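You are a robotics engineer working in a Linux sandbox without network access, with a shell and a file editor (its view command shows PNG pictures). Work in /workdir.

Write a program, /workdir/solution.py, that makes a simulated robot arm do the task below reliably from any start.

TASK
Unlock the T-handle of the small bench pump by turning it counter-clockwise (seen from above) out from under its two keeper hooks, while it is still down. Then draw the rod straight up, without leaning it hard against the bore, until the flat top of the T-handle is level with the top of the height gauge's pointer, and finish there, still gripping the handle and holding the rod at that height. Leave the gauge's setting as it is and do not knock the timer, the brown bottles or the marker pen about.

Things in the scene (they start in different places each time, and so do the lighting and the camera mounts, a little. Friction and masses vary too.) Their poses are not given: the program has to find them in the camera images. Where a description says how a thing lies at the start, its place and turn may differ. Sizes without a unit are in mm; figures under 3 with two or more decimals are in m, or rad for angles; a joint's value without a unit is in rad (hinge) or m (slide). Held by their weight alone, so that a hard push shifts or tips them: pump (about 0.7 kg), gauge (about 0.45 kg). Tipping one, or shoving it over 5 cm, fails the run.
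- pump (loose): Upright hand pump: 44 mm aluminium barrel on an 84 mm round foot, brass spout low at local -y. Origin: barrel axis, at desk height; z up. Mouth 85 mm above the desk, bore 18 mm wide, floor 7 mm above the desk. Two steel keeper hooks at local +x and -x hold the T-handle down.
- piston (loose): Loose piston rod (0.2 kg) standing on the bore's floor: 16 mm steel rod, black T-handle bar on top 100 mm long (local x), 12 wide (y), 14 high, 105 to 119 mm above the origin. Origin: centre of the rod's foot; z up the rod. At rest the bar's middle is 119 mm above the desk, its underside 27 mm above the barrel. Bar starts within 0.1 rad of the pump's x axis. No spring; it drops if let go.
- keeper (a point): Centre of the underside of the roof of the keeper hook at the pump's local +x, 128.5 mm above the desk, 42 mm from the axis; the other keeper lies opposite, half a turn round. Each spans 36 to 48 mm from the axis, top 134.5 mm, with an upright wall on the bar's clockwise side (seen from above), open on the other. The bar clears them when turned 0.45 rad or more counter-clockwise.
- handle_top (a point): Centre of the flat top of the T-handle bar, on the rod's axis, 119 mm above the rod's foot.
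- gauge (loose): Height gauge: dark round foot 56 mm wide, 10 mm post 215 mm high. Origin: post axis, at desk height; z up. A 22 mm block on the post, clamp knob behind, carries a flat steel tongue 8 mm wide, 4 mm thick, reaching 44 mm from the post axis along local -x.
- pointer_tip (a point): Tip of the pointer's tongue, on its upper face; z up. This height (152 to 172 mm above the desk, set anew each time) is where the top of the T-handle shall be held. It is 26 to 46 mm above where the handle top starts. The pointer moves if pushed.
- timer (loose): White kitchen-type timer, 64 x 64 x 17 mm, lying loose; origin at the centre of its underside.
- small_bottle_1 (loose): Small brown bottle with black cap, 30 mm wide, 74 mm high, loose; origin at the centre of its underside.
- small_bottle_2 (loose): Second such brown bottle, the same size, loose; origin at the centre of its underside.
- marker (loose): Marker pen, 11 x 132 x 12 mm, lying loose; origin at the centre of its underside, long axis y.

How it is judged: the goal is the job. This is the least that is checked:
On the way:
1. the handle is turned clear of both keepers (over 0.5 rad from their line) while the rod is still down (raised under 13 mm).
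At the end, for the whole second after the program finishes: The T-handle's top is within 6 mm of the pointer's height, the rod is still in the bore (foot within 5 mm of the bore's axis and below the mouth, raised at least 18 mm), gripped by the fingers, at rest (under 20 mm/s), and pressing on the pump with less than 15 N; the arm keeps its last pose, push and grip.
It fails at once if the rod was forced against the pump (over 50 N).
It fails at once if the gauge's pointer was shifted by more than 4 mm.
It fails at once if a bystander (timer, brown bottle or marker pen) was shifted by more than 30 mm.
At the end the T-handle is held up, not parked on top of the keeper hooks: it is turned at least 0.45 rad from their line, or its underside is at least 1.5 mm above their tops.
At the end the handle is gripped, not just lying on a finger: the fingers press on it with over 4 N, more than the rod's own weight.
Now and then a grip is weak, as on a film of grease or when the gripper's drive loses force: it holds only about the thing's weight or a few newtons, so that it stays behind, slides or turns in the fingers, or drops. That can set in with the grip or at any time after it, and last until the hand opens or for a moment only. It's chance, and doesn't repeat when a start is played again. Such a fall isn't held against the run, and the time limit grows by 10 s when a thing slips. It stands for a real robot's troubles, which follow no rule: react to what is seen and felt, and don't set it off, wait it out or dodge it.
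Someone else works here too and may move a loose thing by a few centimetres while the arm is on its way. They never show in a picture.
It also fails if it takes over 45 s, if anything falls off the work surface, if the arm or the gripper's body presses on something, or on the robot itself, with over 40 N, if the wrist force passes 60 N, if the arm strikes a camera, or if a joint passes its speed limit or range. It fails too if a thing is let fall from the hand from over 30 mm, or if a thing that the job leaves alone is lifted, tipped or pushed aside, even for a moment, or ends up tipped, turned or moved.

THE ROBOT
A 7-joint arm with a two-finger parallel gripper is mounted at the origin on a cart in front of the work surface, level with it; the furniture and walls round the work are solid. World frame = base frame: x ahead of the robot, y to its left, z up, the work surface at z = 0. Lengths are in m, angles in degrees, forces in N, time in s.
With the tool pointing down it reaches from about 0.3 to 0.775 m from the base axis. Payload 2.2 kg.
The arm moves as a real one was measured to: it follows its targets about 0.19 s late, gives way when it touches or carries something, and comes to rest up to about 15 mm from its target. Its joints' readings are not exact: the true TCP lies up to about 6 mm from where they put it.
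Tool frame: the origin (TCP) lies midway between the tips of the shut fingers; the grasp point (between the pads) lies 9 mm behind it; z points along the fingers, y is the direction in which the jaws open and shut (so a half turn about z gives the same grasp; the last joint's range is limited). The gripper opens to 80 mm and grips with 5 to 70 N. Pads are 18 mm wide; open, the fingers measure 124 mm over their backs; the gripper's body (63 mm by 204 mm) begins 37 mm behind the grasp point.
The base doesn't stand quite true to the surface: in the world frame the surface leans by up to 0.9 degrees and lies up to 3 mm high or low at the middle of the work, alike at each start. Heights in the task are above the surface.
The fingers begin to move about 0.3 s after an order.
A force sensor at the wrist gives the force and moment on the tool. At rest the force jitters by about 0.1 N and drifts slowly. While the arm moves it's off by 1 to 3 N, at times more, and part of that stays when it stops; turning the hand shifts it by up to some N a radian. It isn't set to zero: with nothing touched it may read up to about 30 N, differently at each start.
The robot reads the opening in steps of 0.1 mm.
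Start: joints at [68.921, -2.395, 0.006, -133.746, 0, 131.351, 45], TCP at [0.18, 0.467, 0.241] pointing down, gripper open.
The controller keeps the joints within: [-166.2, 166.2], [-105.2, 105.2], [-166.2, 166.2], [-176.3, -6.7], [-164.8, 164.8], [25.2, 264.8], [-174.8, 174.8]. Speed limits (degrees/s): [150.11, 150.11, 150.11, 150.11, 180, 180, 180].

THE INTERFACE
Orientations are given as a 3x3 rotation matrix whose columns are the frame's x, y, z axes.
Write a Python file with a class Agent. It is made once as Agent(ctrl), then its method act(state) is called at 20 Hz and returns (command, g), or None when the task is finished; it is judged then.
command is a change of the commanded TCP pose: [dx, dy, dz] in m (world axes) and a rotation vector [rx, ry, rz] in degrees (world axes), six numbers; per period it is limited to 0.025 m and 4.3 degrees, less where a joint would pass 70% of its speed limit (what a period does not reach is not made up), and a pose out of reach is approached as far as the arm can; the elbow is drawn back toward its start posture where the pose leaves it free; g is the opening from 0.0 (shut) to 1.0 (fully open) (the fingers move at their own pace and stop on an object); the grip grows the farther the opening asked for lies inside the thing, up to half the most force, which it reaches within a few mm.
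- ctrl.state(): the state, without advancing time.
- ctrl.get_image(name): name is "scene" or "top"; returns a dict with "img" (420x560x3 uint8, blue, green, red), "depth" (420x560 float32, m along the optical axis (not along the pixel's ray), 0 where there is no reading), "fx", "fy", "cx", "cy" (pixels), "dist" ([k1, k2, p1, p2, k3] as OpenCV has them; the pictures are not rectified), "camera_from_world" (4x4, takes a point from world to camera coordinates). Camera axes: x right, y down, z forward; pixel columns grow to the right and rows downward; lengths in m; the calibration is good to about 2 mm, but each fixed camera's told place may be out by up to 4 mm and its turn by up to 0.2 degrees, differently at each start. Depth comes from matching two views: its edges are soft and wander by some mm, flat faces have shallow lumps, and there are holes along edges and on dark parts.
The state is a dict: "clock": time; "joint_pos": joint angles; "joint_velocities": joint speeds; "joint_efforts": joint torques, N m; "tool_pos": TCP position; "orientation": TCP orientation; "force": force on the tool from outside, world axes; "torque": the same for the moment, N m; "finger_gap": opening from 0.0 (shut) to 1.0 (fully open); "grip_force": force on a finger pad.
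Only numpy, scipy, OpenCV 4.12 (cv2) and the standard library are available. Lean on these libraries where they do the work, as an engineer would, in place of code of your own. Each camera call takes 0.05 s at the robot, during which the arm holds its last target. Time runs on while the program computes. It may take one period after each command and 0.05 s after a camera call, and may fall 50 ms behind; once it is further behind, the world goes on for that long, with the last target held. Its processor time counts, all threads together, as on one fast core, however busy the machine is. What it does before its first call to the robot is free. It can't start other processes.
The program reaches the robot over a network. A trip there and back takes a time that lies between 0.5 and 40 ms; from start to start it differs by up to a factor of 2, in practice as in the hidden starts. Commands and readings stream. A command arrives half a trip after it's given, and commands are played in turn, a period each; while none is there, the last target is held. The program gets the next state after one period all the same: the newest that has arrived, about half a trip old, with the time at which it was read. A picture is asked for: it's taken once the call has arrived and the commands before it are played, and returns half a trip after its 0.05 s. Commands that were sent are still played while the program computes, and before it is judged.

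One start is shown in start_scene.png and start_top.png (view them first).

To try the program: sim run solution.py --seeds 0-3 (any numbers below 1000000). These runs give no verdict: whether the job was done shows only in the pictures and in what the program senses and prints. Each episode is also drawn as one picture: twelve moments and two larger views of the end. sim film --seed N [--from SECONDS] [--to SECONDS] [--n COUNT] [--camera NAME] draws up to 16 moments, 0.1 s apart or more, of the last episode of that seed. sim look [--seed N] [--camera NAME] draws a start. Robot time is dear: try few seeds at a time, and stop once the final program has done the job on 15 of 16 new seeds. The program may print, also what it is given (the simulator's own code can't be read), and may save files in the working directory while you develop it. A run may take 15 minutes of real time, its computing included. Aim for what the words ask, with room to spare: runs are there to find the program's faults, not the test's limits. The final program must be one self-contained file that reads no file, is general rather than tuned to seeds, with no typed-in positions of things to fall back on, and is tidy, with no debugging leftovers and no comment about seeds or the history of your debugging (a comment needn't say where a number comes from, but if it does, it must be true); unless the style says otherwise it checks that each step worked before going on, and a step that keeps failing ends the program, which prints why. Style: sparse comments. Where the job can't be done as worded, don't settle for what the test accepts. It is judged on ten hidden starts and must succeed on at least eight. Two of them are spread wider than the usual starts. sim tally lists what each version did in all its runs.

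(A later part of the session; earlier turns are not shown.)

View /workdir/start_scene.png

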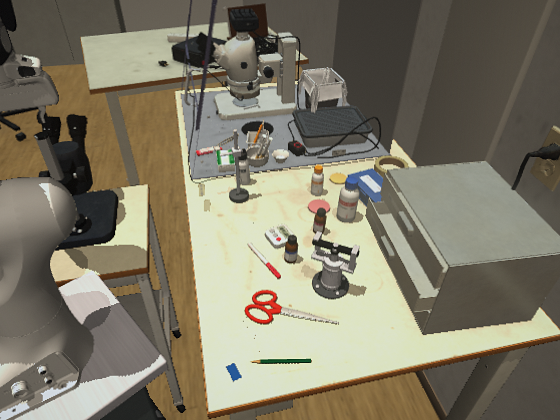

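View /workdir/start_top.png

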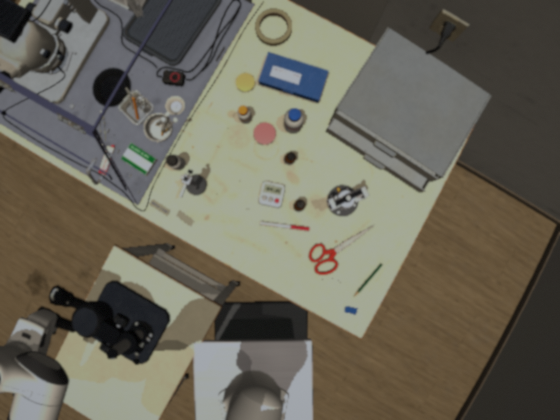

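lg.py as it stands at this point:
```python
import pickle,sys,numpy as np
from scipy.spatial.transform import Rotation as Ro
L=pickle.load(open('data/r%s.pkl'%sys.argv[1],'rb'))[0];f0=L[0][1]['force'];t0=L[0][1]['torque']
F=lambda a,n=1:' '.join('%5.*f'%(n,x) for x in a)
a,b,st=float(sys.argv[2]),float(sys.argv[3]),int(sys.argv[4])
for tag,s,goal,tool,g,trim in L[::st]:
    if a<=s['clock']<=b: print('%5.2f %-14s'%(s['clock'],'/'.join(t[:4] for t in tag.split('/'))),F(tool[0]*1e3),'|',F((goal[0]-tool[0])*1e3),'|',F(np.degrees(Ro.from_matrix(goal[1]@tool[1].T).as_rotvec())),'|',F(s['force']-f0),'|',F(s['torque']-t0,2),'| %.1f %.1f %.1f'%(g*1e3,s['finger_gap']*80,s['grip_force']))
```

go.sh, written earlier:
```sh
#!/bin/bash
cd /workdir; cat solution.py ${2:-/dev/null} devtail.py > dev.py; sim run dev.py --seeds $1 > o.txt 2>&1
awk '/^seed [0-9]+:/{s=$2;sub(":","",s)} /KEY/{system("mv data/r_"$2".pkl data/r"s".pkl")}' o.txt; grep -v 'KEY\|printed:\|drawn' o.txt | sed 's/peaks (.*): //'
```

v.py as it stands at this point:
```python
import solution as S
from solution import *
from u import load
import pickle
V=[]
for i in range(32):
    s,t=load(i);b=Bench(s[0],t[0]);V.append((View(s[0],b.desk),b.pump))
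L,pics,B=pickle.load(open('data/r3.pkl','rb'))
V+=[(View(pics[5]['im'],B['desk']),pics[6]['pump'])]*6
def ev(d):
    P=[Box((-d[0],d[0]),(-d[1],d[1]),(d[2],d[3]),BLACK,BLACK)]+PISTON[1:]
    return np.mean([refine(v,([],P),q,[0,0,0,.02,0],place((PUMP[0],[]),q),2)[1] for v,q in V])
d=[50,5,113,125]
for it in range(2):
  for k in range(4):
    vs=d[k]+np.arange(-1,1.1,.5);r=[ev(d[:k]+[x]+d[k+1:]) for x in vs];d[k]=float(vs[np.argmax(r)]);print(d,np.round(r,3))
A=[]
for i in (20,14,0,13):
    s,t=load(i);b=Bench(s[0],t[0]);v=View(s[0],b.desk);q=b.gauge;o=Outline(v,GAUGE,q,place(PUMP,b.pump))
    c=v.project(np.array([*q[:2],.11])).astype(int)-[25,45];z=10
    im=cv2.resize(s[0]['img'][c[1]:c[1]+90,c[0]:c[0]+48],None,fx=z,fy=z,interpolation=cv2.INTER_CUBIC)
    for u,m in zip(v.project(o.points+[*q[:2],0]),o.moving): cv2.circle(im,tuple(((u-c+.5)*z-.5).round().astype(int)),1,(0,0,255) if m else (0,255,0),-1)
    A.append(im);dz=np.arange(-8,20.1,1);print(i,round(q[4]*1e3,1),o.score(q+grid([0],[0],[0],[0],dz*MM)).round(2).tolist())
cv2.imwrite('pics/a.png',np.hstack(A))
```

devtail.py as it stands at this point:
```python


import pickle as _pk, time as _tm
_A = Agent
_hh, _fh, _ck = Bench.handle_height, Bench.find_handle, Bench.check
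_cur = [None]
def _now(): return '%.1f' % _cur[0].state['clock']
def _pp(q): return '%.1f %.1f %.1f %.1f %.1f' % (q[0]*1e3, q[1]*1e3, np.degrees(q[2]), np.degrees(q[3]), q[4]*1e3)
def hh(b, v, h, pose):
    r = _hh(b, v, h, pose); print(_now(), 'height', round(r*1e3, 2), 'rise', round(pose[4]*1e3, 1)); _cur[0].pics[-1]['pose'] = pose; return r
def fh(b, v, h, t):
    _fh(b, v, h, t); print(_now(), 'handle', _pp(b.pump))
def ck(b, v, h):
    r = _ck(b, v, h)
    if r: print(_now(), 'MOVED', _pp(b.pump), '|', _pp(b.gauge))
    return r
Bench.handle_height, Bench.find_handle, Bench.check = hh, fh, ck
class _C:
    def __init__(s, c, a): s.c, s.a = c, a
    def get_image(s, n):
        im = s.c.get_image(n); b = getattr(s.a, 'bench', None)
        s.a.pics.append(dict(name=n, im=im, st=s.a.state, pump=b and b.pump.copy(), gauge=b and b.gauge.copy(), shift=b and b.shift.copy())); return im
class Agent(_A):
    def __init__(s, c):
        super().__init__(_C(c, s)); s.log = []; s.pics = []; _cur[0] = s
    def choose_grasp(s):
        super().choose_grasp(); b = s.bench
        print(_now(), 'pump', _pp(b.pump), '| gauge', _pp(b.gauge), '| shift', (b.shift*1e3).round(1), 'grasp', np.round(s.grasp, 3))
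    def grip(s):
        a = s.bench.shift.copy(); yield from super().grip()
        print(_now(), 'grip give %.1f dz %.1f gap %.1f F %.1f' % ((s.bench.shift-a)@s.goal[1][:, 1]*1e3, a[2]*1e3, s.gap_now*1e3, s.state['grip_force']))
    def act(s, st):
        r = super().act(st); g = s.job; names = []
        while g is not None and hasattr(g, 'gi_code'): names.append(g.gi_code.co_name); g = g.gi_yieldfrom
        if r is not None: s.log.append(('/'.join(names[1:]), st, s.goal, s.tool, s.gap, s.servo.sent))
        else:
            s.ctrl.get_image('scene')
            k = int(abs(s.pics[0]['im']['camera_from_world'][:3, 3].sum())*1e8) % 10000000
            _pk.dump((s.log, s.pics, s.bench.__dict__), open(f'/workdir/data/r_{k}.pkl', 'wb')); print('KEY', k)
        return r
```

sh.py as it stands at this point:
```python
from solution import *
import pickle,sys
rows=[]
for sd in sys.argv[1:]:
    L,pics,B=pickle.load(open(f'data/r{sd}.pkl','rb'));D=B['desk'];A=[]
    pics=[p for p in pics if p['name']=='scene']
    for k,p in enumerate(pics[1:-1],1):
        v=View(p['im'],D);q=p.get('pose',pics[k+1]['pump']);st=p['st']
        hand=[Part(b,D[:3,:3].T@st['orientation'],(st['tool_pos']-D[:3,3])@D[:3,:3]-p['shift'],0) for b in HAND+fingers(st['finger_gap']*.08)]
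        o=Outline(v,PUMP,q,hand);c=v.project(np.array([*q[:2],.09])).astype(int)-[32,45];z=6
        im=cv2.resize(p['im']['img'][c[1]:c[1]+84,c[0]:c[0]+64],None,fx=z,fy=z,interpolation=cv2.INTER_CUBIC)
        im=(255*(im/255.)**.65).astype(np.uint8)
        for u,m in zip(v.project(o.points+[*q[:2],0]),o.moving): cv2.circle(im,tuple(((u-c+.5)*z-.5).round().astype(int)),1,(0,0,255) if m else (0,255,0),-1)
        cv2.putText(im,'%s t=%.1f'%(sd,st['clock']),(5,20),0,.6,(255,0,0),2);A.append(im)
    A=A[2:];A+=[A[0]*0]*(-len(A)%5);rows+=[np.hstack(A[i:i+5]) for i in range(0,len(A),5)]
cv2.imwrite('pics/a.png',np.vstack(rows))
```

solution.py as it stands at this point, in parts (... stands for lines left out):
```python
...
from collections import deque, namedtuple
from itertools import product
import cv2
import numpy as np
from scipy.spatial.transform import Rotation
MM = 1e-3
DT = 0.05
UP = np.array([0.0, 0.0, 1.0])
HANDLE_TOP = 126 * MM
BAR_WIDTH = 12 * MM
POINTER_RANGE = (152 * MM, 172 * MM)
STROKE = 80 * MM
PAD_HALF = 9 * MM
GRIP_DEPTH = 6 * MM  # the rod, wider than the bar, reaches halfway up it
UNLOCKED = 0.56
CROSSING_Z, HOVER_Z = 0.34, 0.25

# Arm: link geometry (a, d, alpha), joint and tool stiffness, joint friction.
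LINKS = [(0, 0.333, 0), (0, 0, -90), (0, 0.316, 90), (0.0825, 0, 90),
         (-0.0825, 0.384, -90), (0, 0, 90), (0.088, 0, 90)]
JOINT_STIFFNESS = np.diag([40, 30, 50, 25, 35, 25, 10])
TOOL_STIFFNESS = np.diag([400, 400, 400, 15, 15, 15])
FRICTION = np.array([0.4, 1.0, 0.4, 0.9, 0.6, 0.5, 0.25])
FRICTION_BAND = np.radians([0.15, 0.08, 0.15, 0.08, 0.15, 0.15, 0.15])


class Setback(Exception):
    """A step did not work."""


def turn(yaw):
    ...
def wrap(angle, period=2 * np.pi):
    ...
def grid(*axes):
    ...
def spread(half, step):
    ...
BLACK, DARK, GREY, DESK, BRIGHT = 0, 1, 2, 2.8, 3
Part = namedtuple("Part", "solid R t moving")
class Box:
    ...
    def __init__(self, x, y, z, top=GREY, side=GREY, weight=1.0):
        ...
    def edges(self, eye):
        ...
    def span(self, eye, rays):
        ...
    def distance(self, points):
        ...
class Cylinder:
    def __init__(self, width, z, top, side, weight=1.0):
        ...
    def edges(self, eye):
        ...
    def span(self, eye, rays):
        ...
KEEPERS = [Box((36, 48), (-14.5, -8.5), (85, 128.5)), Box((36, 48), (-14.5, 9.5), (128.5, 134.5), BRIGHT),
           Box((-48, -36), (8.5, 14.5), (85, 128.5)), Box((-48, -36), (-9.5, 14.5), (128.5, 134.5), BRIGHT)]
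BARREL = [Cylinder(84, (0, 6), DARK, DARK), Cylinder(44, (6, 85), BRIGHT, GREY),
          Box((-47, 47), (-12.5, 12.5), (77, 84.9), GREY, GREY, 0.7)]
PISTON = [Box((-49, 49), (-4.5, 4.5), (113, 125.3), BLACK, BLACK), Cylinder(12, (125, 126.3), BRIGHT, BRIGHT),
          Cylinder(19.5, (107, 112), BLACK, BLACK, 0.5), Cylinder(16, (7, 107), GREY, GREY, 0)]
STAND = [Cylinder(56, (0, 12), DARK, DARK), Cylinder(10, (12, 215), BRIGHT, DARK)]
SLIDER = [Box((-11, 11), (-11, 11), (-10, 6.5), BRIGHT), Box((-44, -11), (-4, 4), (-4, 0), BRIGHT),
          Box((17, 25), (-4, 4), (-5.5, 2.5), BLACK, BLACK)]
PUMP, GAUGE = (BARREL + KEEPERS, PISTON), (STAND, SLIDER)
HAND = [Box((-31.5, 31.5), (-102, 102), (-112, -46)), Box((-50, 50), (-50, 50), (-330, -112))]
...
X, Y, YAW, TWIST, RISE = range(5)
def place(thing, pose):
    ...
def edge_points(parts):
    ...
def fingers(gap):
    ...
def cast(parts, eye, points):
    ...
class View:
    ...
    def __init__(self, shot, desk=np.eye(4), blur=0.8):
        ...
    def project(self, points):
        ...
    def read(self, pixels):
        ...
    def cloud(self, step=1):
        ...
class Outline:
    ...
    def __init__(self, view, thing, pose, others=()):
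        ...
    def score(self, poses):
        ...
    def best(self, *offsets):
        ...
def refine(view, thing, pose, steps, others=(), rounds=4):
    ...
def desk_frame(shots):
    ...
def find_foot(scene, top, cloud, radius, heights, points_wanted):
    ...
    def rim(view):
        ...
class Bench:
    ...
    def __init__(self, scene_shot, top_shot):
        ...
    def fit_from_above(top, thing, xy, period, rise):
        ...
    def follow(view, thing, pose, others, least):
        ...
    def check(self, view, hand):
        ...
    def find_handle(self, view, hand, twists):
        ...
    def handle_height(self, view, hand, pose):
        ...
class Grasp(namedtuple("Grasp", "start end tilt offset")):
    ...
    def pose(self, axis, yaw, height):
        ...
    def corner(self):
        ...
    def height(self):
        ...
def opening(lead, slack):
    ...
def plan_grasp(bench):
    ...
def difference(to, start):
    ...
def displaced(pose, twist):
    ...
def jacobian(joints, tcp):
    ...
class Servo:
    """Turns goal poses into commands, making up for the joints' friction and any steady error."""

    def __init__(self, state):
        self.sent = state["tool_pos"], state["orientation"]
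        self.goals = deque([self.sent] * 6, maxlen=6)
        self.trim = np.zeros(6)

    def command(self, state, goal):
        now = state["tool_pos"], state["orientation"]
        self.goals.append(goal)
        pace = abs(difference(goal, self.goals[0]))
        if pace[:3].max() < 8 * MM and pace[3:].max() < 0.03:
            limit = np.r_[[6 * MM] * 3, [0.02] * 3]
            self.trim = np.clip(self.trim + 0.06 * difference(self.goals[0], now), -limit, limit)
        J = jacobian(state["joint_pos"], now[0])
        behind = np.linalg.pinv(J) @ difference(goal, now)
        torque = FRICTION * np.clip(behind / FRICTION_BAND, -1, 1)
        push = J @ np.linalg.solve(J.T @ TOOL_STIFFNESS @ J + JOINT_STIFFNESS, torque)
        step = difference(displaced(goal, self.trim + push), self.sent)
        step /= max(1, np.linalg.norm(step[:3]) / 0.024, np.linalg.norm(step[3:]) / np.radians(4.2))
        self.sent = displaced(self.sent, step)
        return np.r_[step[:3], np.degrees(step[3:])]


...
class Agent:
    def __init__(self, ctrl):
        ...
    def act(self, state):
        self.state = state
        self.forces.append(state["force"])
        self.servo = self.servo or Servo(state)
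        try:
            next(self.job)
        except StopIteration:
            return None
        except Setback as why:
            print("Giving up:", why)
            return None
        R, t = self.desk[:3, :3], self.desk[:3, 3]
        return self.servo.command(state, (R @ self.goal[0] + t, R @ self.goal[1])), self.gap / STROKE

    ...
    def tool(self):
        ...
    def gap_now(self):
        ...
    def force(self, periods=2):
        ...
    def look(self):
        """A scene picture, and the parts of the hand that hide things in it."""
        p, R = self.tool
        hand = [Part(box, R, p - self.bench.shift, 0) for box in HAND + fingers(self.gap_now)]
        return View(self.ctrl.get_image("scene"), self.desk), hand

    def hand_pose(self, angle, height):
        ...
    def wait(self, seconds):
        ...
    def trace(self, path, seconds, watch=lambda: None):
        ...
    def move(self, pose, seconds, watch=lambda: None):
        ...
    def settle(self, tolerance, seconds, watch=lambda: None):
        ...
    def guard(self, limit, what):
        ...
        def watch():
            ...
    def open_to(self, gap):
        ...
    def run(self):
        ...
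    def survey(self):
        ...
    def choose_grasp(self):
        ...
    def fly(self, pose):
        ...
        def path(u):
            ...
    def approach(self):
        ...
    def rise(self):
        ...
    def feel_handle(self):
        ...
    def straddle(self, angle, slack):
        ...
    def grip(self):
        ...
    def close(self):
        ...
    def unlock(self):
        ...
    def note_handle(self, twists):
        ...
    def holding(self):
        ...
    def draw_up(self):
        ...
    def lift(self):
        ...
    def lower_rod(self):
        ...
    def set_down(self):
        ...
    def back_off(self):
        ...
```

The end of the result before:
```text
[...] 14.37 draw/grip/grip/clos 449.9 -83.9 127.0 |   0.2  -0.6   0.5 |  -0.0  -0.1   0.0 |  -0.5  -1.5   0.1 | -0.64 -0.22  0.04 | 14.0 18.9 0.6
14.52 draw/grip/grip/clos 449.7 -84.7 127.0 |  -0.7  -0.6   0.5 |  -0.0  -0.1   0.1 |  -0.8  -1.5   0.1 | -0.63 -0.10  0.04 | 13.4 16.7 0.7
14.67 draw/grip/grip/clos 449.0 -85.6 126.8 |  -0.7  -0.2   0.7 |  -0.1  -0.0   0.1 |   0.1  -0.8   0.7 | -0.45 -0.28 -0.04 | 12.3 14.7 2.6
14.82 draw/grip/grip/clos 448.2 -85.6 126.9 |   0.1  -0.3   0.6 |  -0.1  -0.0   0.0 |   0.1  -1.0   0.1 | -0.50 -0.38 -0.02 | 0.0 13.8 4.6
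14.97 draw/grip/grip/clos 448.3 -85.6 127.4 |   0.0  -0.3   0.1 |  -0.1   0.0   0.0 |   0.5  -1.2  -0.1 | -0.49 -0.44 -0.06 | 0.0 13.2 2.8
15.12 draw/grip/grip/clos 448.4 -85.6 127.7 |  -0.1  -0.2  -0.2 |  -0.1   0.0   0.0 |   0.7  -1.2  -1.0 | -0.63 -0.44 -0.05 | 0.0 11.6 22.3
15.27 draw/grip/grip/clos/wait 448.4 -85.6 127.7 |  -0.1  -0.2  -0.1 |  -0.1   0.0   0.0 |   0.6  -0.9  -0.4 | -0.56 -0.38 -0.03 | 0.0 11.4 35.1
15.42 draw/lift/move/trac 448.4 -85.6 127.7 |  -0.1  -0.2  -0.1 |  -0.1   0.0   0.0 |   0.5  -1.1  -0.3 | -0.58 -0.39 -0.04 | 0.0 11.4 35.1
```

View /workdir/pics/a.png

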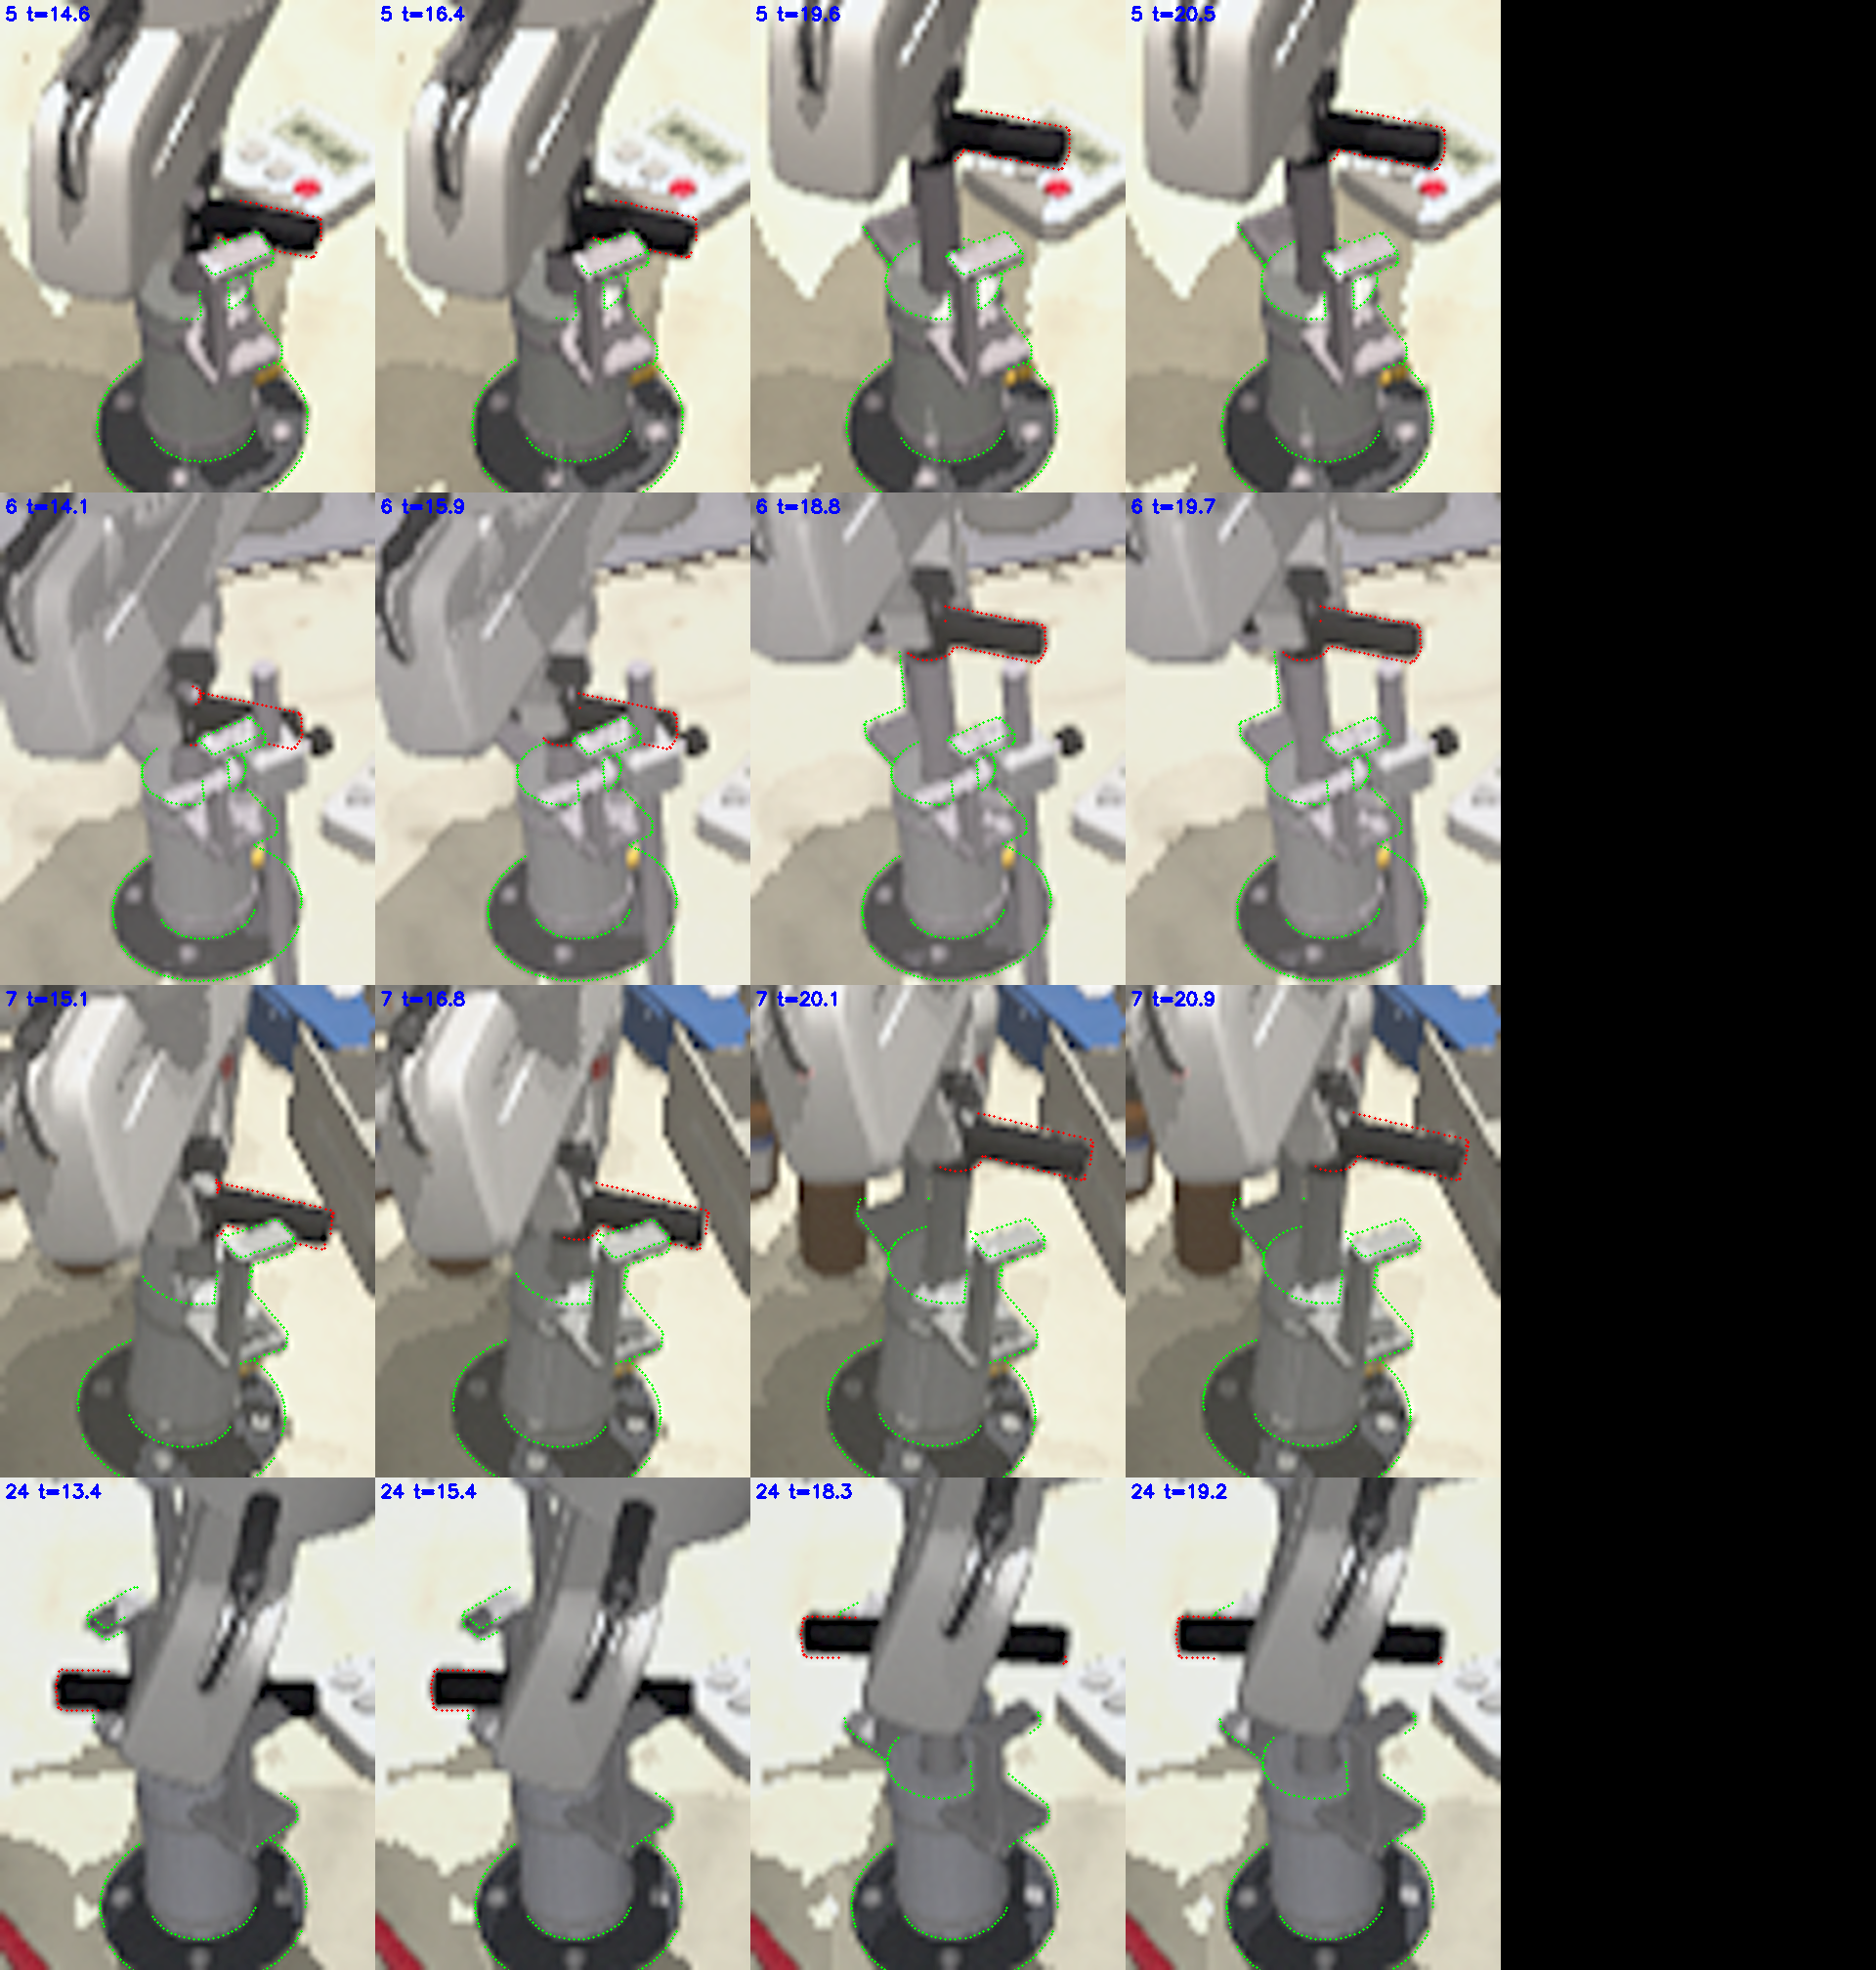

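```bash
cd /workdir; cat > v.py <<'E'
from solution import *
import pickle
X=[];V=[]
for f in (5,6,7,24):
    L=pickle.load(open(f'data/r{f}.pkl','rb'))[0]
    for k in range(100,len(L)):
        s=L[k][1]
        if s['grip_force']>.2 and 'lift' not in L[k][0]: continue
        J=jacobian(s['joint_pos'],s['tool_pos']);e=np.mean([difference(L[k-d][5],(s['tool_pos'],s['orientation'])) for d in (2,3)],0)
        X.append((J.T@TOOL_STIFFNESS@J+JOINT_STIFFNESS)@np.linalg.pinv(J)@e);V.append(s['joint_velocities'])
X=np.array(X);V=np.array(V);ims=[]
for j in range(8):
    im=np.full((400,480,3),255,np.uint8)
    if j<7:
      for t in range(-3,4): cv2.line(im,(0,200-t*80),(480,200-t*80),(200,200,200))
      cv2.line(im,(240,0),(240,400),(0,0,0));cv2.putText(im,'j%d  +-4deg/s, 1Nm grid'%(j+1),(5,15),0,.5,(0,0,0))
      for k,(x,v) in enumerate(zip(X[:,j],V[:,j])): cv2.circle(im,(int(240+v*60),int(200-x*80)),2,(255,0,0),-1)
    ims.append(im)
cv2.imwrite('pics/a.png',np.vstack([np.hstack(ims[:4]),np.hstack(ims[4:])]))
E
python3 v.py
```

View /workdir/pics/a.png

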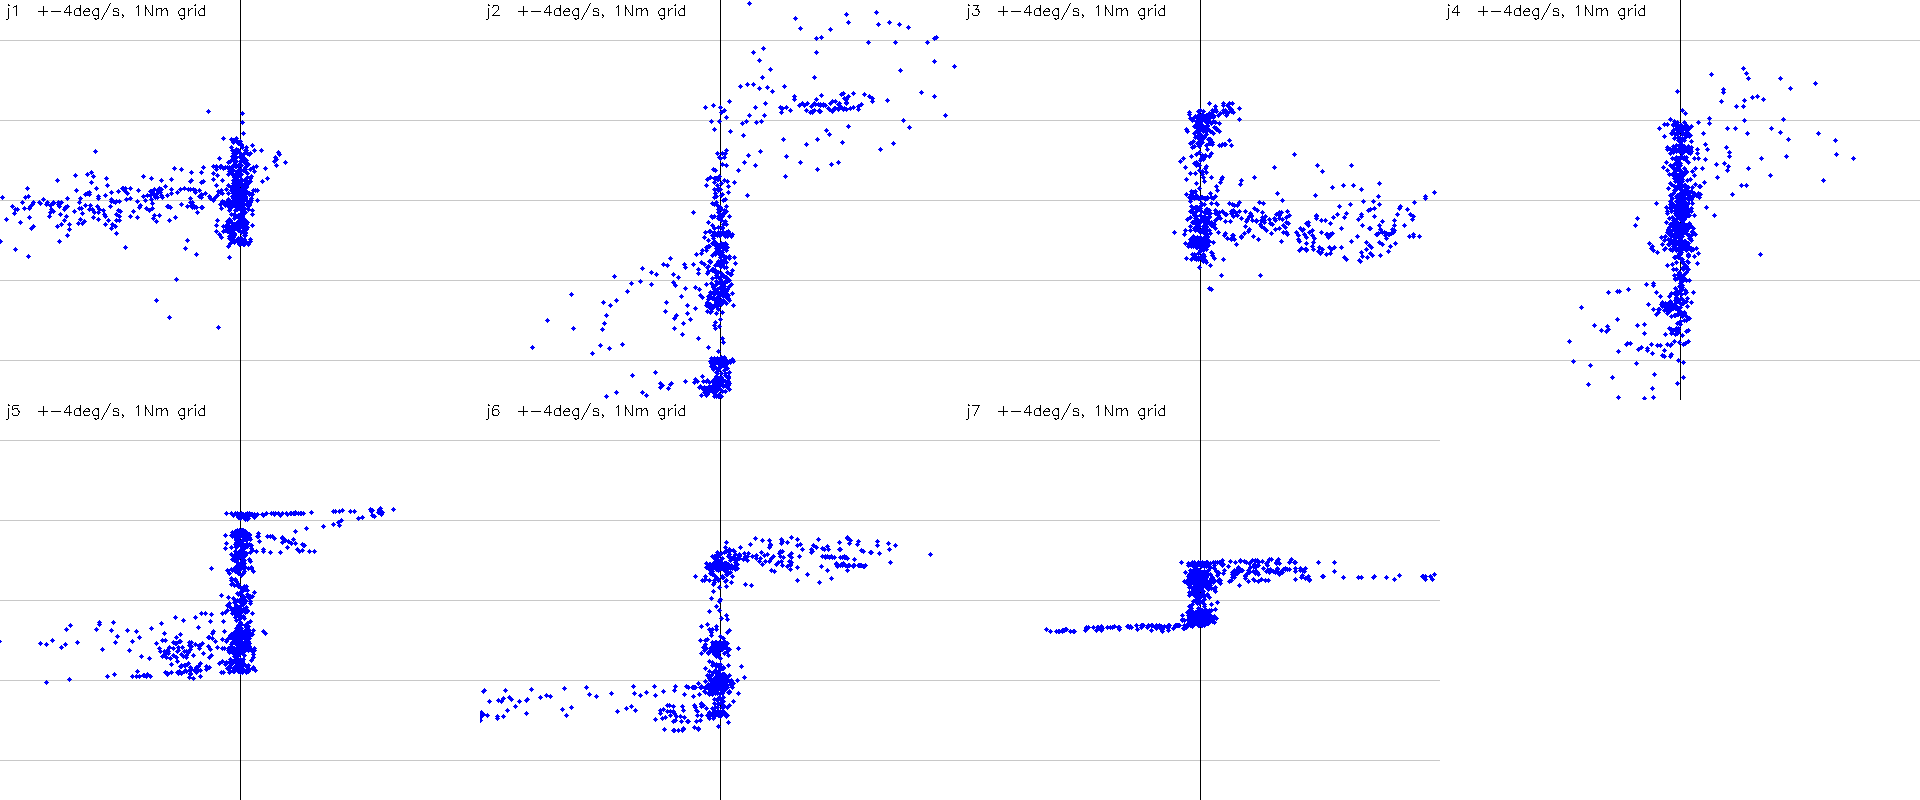

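```bash
cd /workdir; python3 - <<'E'
s=open('solution.py').read()
def rep(a,b):
    global s
    assert s.count(a)==1,a
    s=s.replace(a,b)
rep("FRICTION = np.array([0.4, 1.0, 0.4, 0.9, 0.6, 0.5, 0.25])","FRICTION = np.array([0.4, 1.0, 0.4, 1.05, 0.7, 0.75, 0.3])\nSTEADY_TORQUE = np.array([0, 0, 0, -0.35, 0, -0.35, 0])")
rep("torque = FRICTION *","torque = STEADY_TORQUE + FRICTION *")
rep("np.radians([0.15, 0.08, 0.15, 0.08, 0.15, 0.15, 0.15])","np.radians([0.15, 0.06, 0.15, 0.08, 0.15, 0.15, 0.15])")
rep("def command(self, state, goal):","def command(self, state, goal, free):")
rep("if pace[:3].max() < 8 * MM and","if free and pace[:3].max() < 8 * MM and")
rep("""        return self.servo.command(state, (R @ self.goal[0] + t, R @ self.goal[1])), self.gap / STROKE""",
"""        anchored = state["grip_force"] > 2 and self.goal[0][2] < HANDLE_TOP + 10 * MM
        return self.servo.command(state, (R @ self.goal[0] + t, R @ self.goal[1]), not anchored), self.gap / STROKE""")
rep("""-112))]
""","""-112))]
HAND_OUTLINE = [Box((-23, 23), (-100, 100), (-112, -46)), Box((-42, 42), (-42, 42), (-330, -112))]
""")
rep("for box in HAND + fingers(self.gap_now)]","for box in HAND_OUTLINE + fingers(self.gap_now)]")
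open('solution.py','w').write(s)
s=open('devtail.py').read()
s=s.replace("""gap %.1f F %.1f' % (""","""gap %.1f F %.1f err %s' % (""").replace("s.state['grip_force']))","s.state['grip_force'], ((s.goal[0]-s.tool[0])*1e3).round(1)))")
open('devtail.py','w').write(s)
E
sed -i 's/for b in HAND+/for b in HAND_OUTLINE+/' sh.py; ./go.sh 100-107
```

```text
seed 100: ran (20.91 s, 0.64 s of it while the program computed)
  {'wrist_N': 4.34, 'joint_speed': 0.29}
    1.3 pump 571.5 13.3 57.3 4.3 0.0 | gauge 532.9 -164.1 27.4 0.0 164.5 | shift [-2.9 -2.3  0. ] grasp [0.075 0.75  0.    0.   ]
    11.4 grip give 1.4 dz 2.0 gap 11.4 F 35.0 err [-0.4 -0.4 -0.3]
    13.5 handle 569.0 13.8 58.5 43.5 0.0
    15.3 grip give 0.0 dz 2.0 gap 11.4 F 35.0 err [-0.4  0.3 -0.3]
    15.3 height -1.0 rise 0.0
    18.6 height -0.5 rise 38.0
    19.4 height -0.75 rise 38.0
seed 101: ran (20.93 s, 0.57 s of it while the program computed)
  {'wrist_N': 6.67, 'joint_speed': 0.37}
    1.3 pump 501.1 -142.5 94.9 2.9 0.0 | gauge 609.8 38.9 351.0 0.0 151.0 | shift [3.2 1.6 0. ] grasp [0.05 0.75 0.   0.  ]
    12.5 grip give 2.7 dz -4.4 gap 11.5 F 35.0 err [-0.4 -0.3 -0.1]
    14.7 handle 498.9 -142.5 94.3 45.3 0.0
    16.5 grip give 0.0 dz -4.4 gap 11.4 F 35.0 err [-0.1  0.3 -0.1]
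    16.5 height -0.25 rise 0.0
    18.6 height -0.75 rise 25.6
    19.4 height -0.5 rise 25.6
seed 102: ran (19.92 s, 0.65 s of it while the program computed)
  {'wrist_N': 8.15, 'joint_speed': 0.27}
    1.3 pump 443.9 -9.1 74.9 4.9 0.0 | gauge 587.3 -252.5 5.9 0.0 163.0 | shift [3.2 2.9 0. ] grasp [0.085 0.75  0.    0.   ]
    11.5 grip give 2.2 dz -0.3 gap 11.5 F 35.0 err [-0.2  0.1  0.2]
    13.7 handle 443.6 -8.6 74.9 43.0 0.0
    15.4 grip give 0.0 dz -0.3 gap 11.5 F 35.0 err [-0.2 -0.3  0.2]
    15.4 height -1.25 rise 0.0
    17.6 height -1.0 rise 37.2
    18.4 height -1.0 rise 36.9
seed 103: ran (22.02 s, 0.95 s of it while the program computed)
  {'wrist_N': 2.71, 'joint_speed': 0.24}
    1.4 pump 555.1 -85.7 113.1 2.6 0.0 | gauge 551.0 72.5 212.4 0.0 171.9 | shift [3.1 8.2 0. ] grasp [0.045 0.75  0.    0.   ]
    11.9 grip give -3.2 dz -0.7 gap 11.4 F 35.0 err [-0.8 -0.  -0.7]
    14.6 handle 554.1 -86.5 113.1 43.5 0.0
    16.4 grip give 0.0 dz -0.7 gap 11.4 F 35.0 err [-0.   1.3 -0.4]
    16.4 height 0.0 rise 0.0
    19.7 height -0.25 rise 45.3
    20.5 height -0.25 rise 45.5
seed 104: ran (21.04 s, 0.57 s of it while the program computed)
  {'wrist_N': 3.8, 'joint_speed': 0.28}
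    1.2 pump 544.4 89.9 63.2 5.2 0.0 | gauge 494.5 -204.4 -6.9 0.0 168.0 | shift [-1.   1.6  0. ] grasp [0.09 0.75 0.   0.  ]
    11.5 grip give 4.0 dz 2.8 gap 11.4 F 35.0 err [-0.9  0.3 -0.2]
    13.7 handle 540.4 91.4 66.6 39.0 0.0
    15.4 grip give 0.0 dz 2.8 gap 11.4 F 34.9 err [-0.6  0.3 -0.2]
    15.4 height -1.0 rise 0.0
    18.7 height -1.0 rise 41.4
    19.6 height -1.0 rise 41.4
seed 105: ran (19.93 s, 0.44 s of it while the program computed)
  {'wrist_N': 2.8, 'joint_speed': 0.4}
    1.1 pump 577.4 31.9 89.4 0.6 0.0 | gauge 535.5 -267.7 2.3 0.0 157.6 | shift [2.1 3.7 0. ] grasp [0.01 0.75 0.   0.  ]
    11.5 grip give 2.7 dz -0.8 gap 11.5 F 35.0 err [-0.4  0.   0. ]
    13.8 handle 576.9 32.1 89.4 43.5 0.0
    15.6 grip give 0.0 dz -0.8 gap 11.5 F 35.0 err [0.3 0.8 0.3]
    15.6 height 0.0 rise 0.0
    17.6 height 0.0 rise 31.6
    18.4 height 0.25 rise 31.2
seed 106: ran (19.94 s, 0.42 s of it while the program computed)
  {'wrist_N': 6.02, 'joint_speed': 0.44}
    1.1 pump 613.5 -126.5 86.0 6.0 0.0 | gauge 564.5 93.6 336.9 0.0 155.4 | shift [-2.7 -2.2  0. ] grasp [0.105 0.75  0.    0.   ]
    11.7 grip give 2.3 dz 1.9 gap 11.4 F 35.0 err [-0.9 -0.3 -0.2]
    13.8 handle 614.0 -126.5 86.0 44.1 0.0
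    15.5 grip give 0.0 dz 1.9 gap 11.4 F 35.0 err [-0.1  0.4 -0.2]
    15.5 height -0.5 rise 0.0
    17.6 height -0.25 rise 29.2
    18.5 height -0.25 rise 29.1
seed 107: ran (19.57 s, 0.53 s of it while the program computed)
  {'wrist_N': 3.74, 'joint_speed': 0.36}
    1.2 pump 466.3 -16.6 104.8 -0.9 0.0 | gauge 516.1 -234.0 34.4 0.0 153.6 | shift [0.3 0.2 0. ] grasp [-0.015  0.75   0.     0.   ]
    11.2 grip give 2.3 dz 2.7 gap 11.5 F 35.0 err [-0.5 -0.1  0.1]
    13.5 handle 465.0 -16.4 104.8 43.5 0.0
    15.3 grip give 0.0 dz 2.7 gap 11.5 F 35.0 err [-0.2 -0.3 -0.1]
    15.3 height -1.5 rise 0.0
    17.2 height -1.5 rise 27.4
    18.1 height -1.25 rise 27.4
8 run
```

```bash
cd /workdir; cat > gv.py <<'E'
from solution import *
import pickle,sys
A=[];Bb=[]
for i in sys.argv[1:]:
    L,pics,B=pickle.load(open(f'data/r{i}.pkl','rb'));b=Bench(pics[0]['im'],pics[1]['im']);print(i,np.degrees(b.gauge[2]),b.gauge[4],b.gauge_score,b.shift)
    for p,out,(w,h) in ((pics[0],A,(48,90)),(pics[1],Bb,(48,48))):
        v=View(p['im'],b.desk);q=b.gauge.copy()
        if out is Bb:q[:2]+=2*b.shift[:2]
        o=Outline(v,GAUGE,q,place(PUMP,b.pump));c=v.project(np.array([*q[:2],.11])).astype(int)-[w//2,h//2];z=9
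        im=cv2.resize(p['im']['img'][c[1]:c[1]+h,c[0]:c[0]+w],None,fx=z,fy=z,interpolation=cv2.INTER_CUBIC)
        for u,m in zip(v.project(o.points+[*q[:2],0]),o.moving): cv2.circle(im,tuple(((u-c+.5)*z-.5).round().astype(int)),1,(0,0,255) if m else (0,255,0),-1)
        out.append(im)
cv2.imwrite('pics/a.png',np.vstack([np.hstack(A),np.hstack(Bb)]))
E
python3 gv.py 103 101 102 107; python3 lg.py 104 9.5 13.8 2 | cut -c1-160
```

View /workdir/pics/a.png

```text
103 212.39492850712188 0.17187499999999997 0.4360038 [0.003125 0.00825  0.      ]
101 350.96450818557423 0.151 0.50273716 [0.0031875 0.001625  0.       ]
102 5.884223941206129 0.163 0.50354797 [0.0031875 0.002875  0.       ]
107 34.40028079007977 0.153625 0.5273442 [0.00025   0.0001875 0.       ]
 9.52 unlo/grip/grip/clos 543.1  91.3 122.5 |   0.3   0.2   0.3 |  -0.0  -0.1  -0.1 |  -0.1  -0.3   0.1 | -0.04  0.02 -0.00 | 25.7 31.0 0.0
 9.62 unlo/grip/grip/clos 543.1  91.3 122.5 |   0.3   0.2   0.3 |   0.1  -0.1  -0.1 |  -0.3  -0.1   0.0 | -0.05  0.02 -0.01 | 24.3 29.6 0.0
 9.72 unlo/grip/grip/clos 543.0  91.7 122.5 |   0.3  -0.2   0.3 |   0.0  -0.1  -0.1 |  -0.1  -0.2  -0.1 | -0.04  0.01  0.02 | 22.9 28.2 0.1
 9.82 unlo/grip/grip/clos 543.0  91.6 122.5 |   0.3  -0.1   0.3 |  -0.0  -0.1  -0.1 |   0.0  -0.1   0.0 | -0.02  0.01 -0.01 | 21.5 26.8 0.1
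 9.92 unlo/grip/grip/clos 543.2  91.1 122.5 |   0.6   0.3   0.3 |  -0.1  -0.1   0.0 |   1.1  -0.4  -0.4 |  0.00 -0.21 -0.00 | 20.6 25.4 0.5
10.02 unlo/grip/grip/clos 543.4  90.9 122.6 |   1.2   0.1   0.2 |  -0.0  -0.1   0.0 |   1.5  -0.4  -1.8 | -0.05 -0.41 -0.02 | 20.2 24.0 1.0
10.12 unlo/grip/grip/clos 544.5  91.0 123.2 |   0.6  -0.2  -0.4 |   0.1   0.1  -0.0 |  -0.3  -0.4   0.5 | -0.04  0.02  0.00 | 19.3 22.6 0.0
10.22 unlo/grip/grip/clos 545.9  91.5 123.5 |  -0.9  -0.7  -0.7 |   0.0   0.2  -0.0 |   0.3   0.1  -0.2 | -0.03  0.00  0.01 | 17.9 21.3 0.0
10.32 unlo/grip/grip/clos 546.8  91.3 123.4 |  -1.7  -0.4  -0.6 |  -0.1   0.2   0.0 |   0.1  -0.2   0.1 | -0.03 -0.02  0.00 | 16.5 20.6 0.1
10.42 unlo/grip/grip/clos 546.6  90.5 123.3 |  -1.5   0.3  -0.4 |  -0.1   0.1   0.1 |   0.5  -0.2  -0.1 | -0.05 -0.01 -0.02 | 15.1 20.2 0.0
10.52 unlo/grip/grip/clos 546.1  90.5 123.3 |  -0.6   0.2  -0.5 |  -0.1   0.1   0.0 |   1.1   0.1  -0.5 | -0.02 -0.15 -0.01 | 14.2 19.0 0.4
10.62 unlo/grip/grip/clos 546.0  90.4 123.4 |   0.3  -0.0  -0.6 |   0.0   0.1  -0.1 |   2.4  -0.2  -1.7 | -0.09 -0.41 -0.00 | 13.8 17.7 1.0
10.72 unlo/grip/grip/clos 546.4  90.2 123.4 |   0.7  -0.2  -0.5 |   0.0   0.2  -0.1 |   0.5  -0.4  -0.5 | -0.09 -0.16 -0.01 | 13.4 16.3 0.4
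10.82 unlo/grip/grip/clos 547.5  90.2 123.3 |  -0.4  -0.2  -0.5 |   0.0   0.1  -0.0 |   0.2   0.1   0.0 | -0.03  0.03  0.01 | 12.0 14.8 0.0
10.92 unlo/grip/grip/clos 548.4  90.0 123.2 |  -1.2  -0.0  -0.4 |  -0.0   0.0   0.0 |   0.7  -0.0  -0.0 | -0.02 -0.05  0.01 | 10.6 14.2 0.0
11.02 unlo/grip/grip/clos 548.2  89.9 123.1 |  -1.1   0.1  -0.3 |  -0.0  -0.0   0.0 |   0.5  -0.0   0.0 | -0.01 -0.03 -0.01 | 9.2 13.7 0.1
11.12 unlo/grip/grip/clos 547.8  89.8 123.0 |  -0.6   0.2  -0.2 |  -0.0   0.1   0.0 |   1.8  -0.4  -1.5 | -0.12 -0.40 -0.00 | 0.0 13.1 1.0
11.22 unlo/grip/grip/clos 548.1  89.7 123.0 |  -0.9   0.3  -0.2 |  -0.1   0.2   0.0 |   2.0  -0.1  -2.5 | -0.08 -0.46 -0.03 | 0.0 11.8 8.4
11.32 unlo/grip/grip/clos/wait 548.1  89.7 123.0 |  -0.9   0.3  -0.2 |  -0.1   0.2   0.0 |   1.4  -0.4  -1.3 | -0.14 -0.31 -0.01 | 0.0 11.4 35.0
11.42 unlo/grip/grip/clos/wait 548.1  89.7 123.0 |  -0.9   0.3  -0.2 |  -0.1   0.2   0.0 |   1.7  -0.4  -1.2 | -0.14 -0.30 -0.00 | 0.0 11.4 35.0
11.52 unlo/trac      548.1  89.7 123.0 |  -0.9   0.3  -0.2 |  -0.1   0.2   0.2 |   1.5  -0.3  -1.5 | -0.15 -0.31 -0.01 | 0.0 11.4 35.0
11.62 unlo/trac      548.1  89.7 123.0 |  -0.9   0.3  -0.2 |  -0.1   0.2   1.1 |   1.5  -0.6  -1.2 | -0.18 -0.31 -0.01 | 0.0 11.4 35.0
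11.72 unlo/trac      548.1  89.7 123.0 |  -0.9   0.3  -0.1 |  -0.0   0.2   2.7 |   1.5  -0.5  -1.1 | -0.14 -0.33 -0.03 | 0.0 11.4 35.0
11.82 unlo/trac      548.1  89.8 123.0 |  -0.9   0.2  -0.2 |   0.1   0.3   4.6 |   1.8   0.3  -0.9 | -0.10 -0.42 -0.03 | 0.0 11.4 35.0
11.92 unlo/trac      548.1  89.8 123.0 |  -1.0   0.2  -0.2 |   0.1   0.3   6.2 |   2.3  -0.2  -1.4 | -0.12 -0.45 -0.04 | 0.0 11.4 35.0
12.02 unlo/trac      548.1  89.7 123.0 |  -1.0   0.3  -0.2 |   0.1   0.3   7.5 |   1.3  -0.4  -1.1 | -0.08 -0.45 -0.04 | 0.0 11.4 34.9
12.12 unlo/trac      548.1  89.8 123.0 |  -1.0   0.2  -0.2 |   0.1   0.3   8.5 |   2.0  -0.5  -1.2 | -0.13 -0.48 -0.05 | 0.0 11.4 35.0
12.22 unlo/trac      548.1  89.8 123.0 |  -1.0   0.2  -0.1 |   0.1   0.3   9.2 |   2.1   0.2  -0.8 | -0.11 -0.50 -0.04 | 0.0 11.4 35.0
12.32 unlo/trac      548.1  89.9 123.0 |  -1.0   0.1  -0.1 |   0.1   0.3   9.6 |   2.4   0.0  -1.1 | -0.09 -0.42 -0.05 | 0.0 11.4 34.9
12.42 unlo/trac      548.1  90.0 123.0 |  -0.9   0.0  -0.1 |   0.1   0.3   9.6 |   2.0   0.2  -0.2 | -0.08 -0.38 -0.06 | 0.0 11.4 34.9
12.52 unlo/trac      548.1  90.1 123.0 |  -0.9  -0.1  -0.2 |   0.1   0.3   9.3 |   1.5   0.0  -1.2 | -0.08 -0.37 -0.06 | 0.0 11.4 34.9
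12.62 unlo/trac      548.1  90.3 123.0 |  -0.9  -0.3  -0.2 |   0.1   0.3   8.6 |   1.8  -0.3  -1.1 | -0.05 -0.37 -0.06 | 0.0 11.4 34.9
12.72 unlo/trac      548.0  90.4 123.0 |  -0.9  -0.4  -0.2 |   0.1   0.3   7.6 |   1.4   0.6  -2.6 | -0.06 -0.33 -0.07 | 0.0 11.4 34.9
12.82 unlo/trac      548.0  90.6 123.1 |  -0.9  -0.6  -0.3 |   0.1   0.3   6.2 |   1.3   1.2  -2.4 | -0.05 -0.31 -0.06 | 0.0 11.4 34.9
12.92 unlo/trac      548.0  90.7 123.1 |  -0.9  -0.7  -0.3 |   0.1   0.3   4.5 |   1.3   0.5  -2.2 | -0.03 -0.29 -0.07 | 0.0 11.4 34.9
13.02 unlo/sett      548.0  90.8 123.1 |  -0.9  -0.8  -0.3 |   0.0   0.3   2.6 |   1.6   0.3  -2.3 | -0.03 -0.31 -0.07 | 0.0 11.4 34.9
13.12 unlo/sett      548.0  90.9 123.1 |  -0.9  -0.8  -0.3 |   0.0   0.3   1.3 |   1.5   0.5  -2.3 | -0.02 -0.30 -0.08 | 0.0 11.4 34.9
13.22 unlo/open      548.0  90.8 123.1 |  -0.9  -0.8  -0.3 |   0.0   0.3   0.8 |   1.4   1.0  -2.4 |  0.03 -0.29 -0.08 | 24.0 11.4 34.9
13.32 unlo/open      548.0  90.7 123.1 |  -0.9  -0.7  -0.3 |   0.0   0.3   0.5 |   1.3   0.9  -2.7 |  0.08 -0.30 -0.08 | 24.0 11.4 34.9
13.42 unlo/open      548.0  90.7 123.1 |  -0.9  -0.7  -0.3 |   0.0   0.3   0.4 |   1.3   1.0  -2.4 |  0.07 -0.29 -0.07 | 24.0 11.4 34.9
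13.52 unlo/open      548.0  90.7 123.1 |  -0.9  -0.7  -0.3 |   0.0   0.3   0.4 |  -0.4   0.3  -0.2 |  0.01 -0.01 -0.08 | 24.0 13.1 0.0
13.62 unlo/open      547.9  90.7 123.0 |  -0.8  -0.7  -0.2 |   0.0   0.2   0.3 |  -0.1   0.4  -0.1 |  0.02 -0.06 -0.06 | 24.0 21.0 0.0
13.78 draw/wait      547.8  90.6 123.0 |  -0.7  -0.6  -0.2 |   0.0   0.2   0.2 |  -0.1   0.7  -0.1 |  0.01 -0.05 -0.07 | 24.0 23.9 0.0
```

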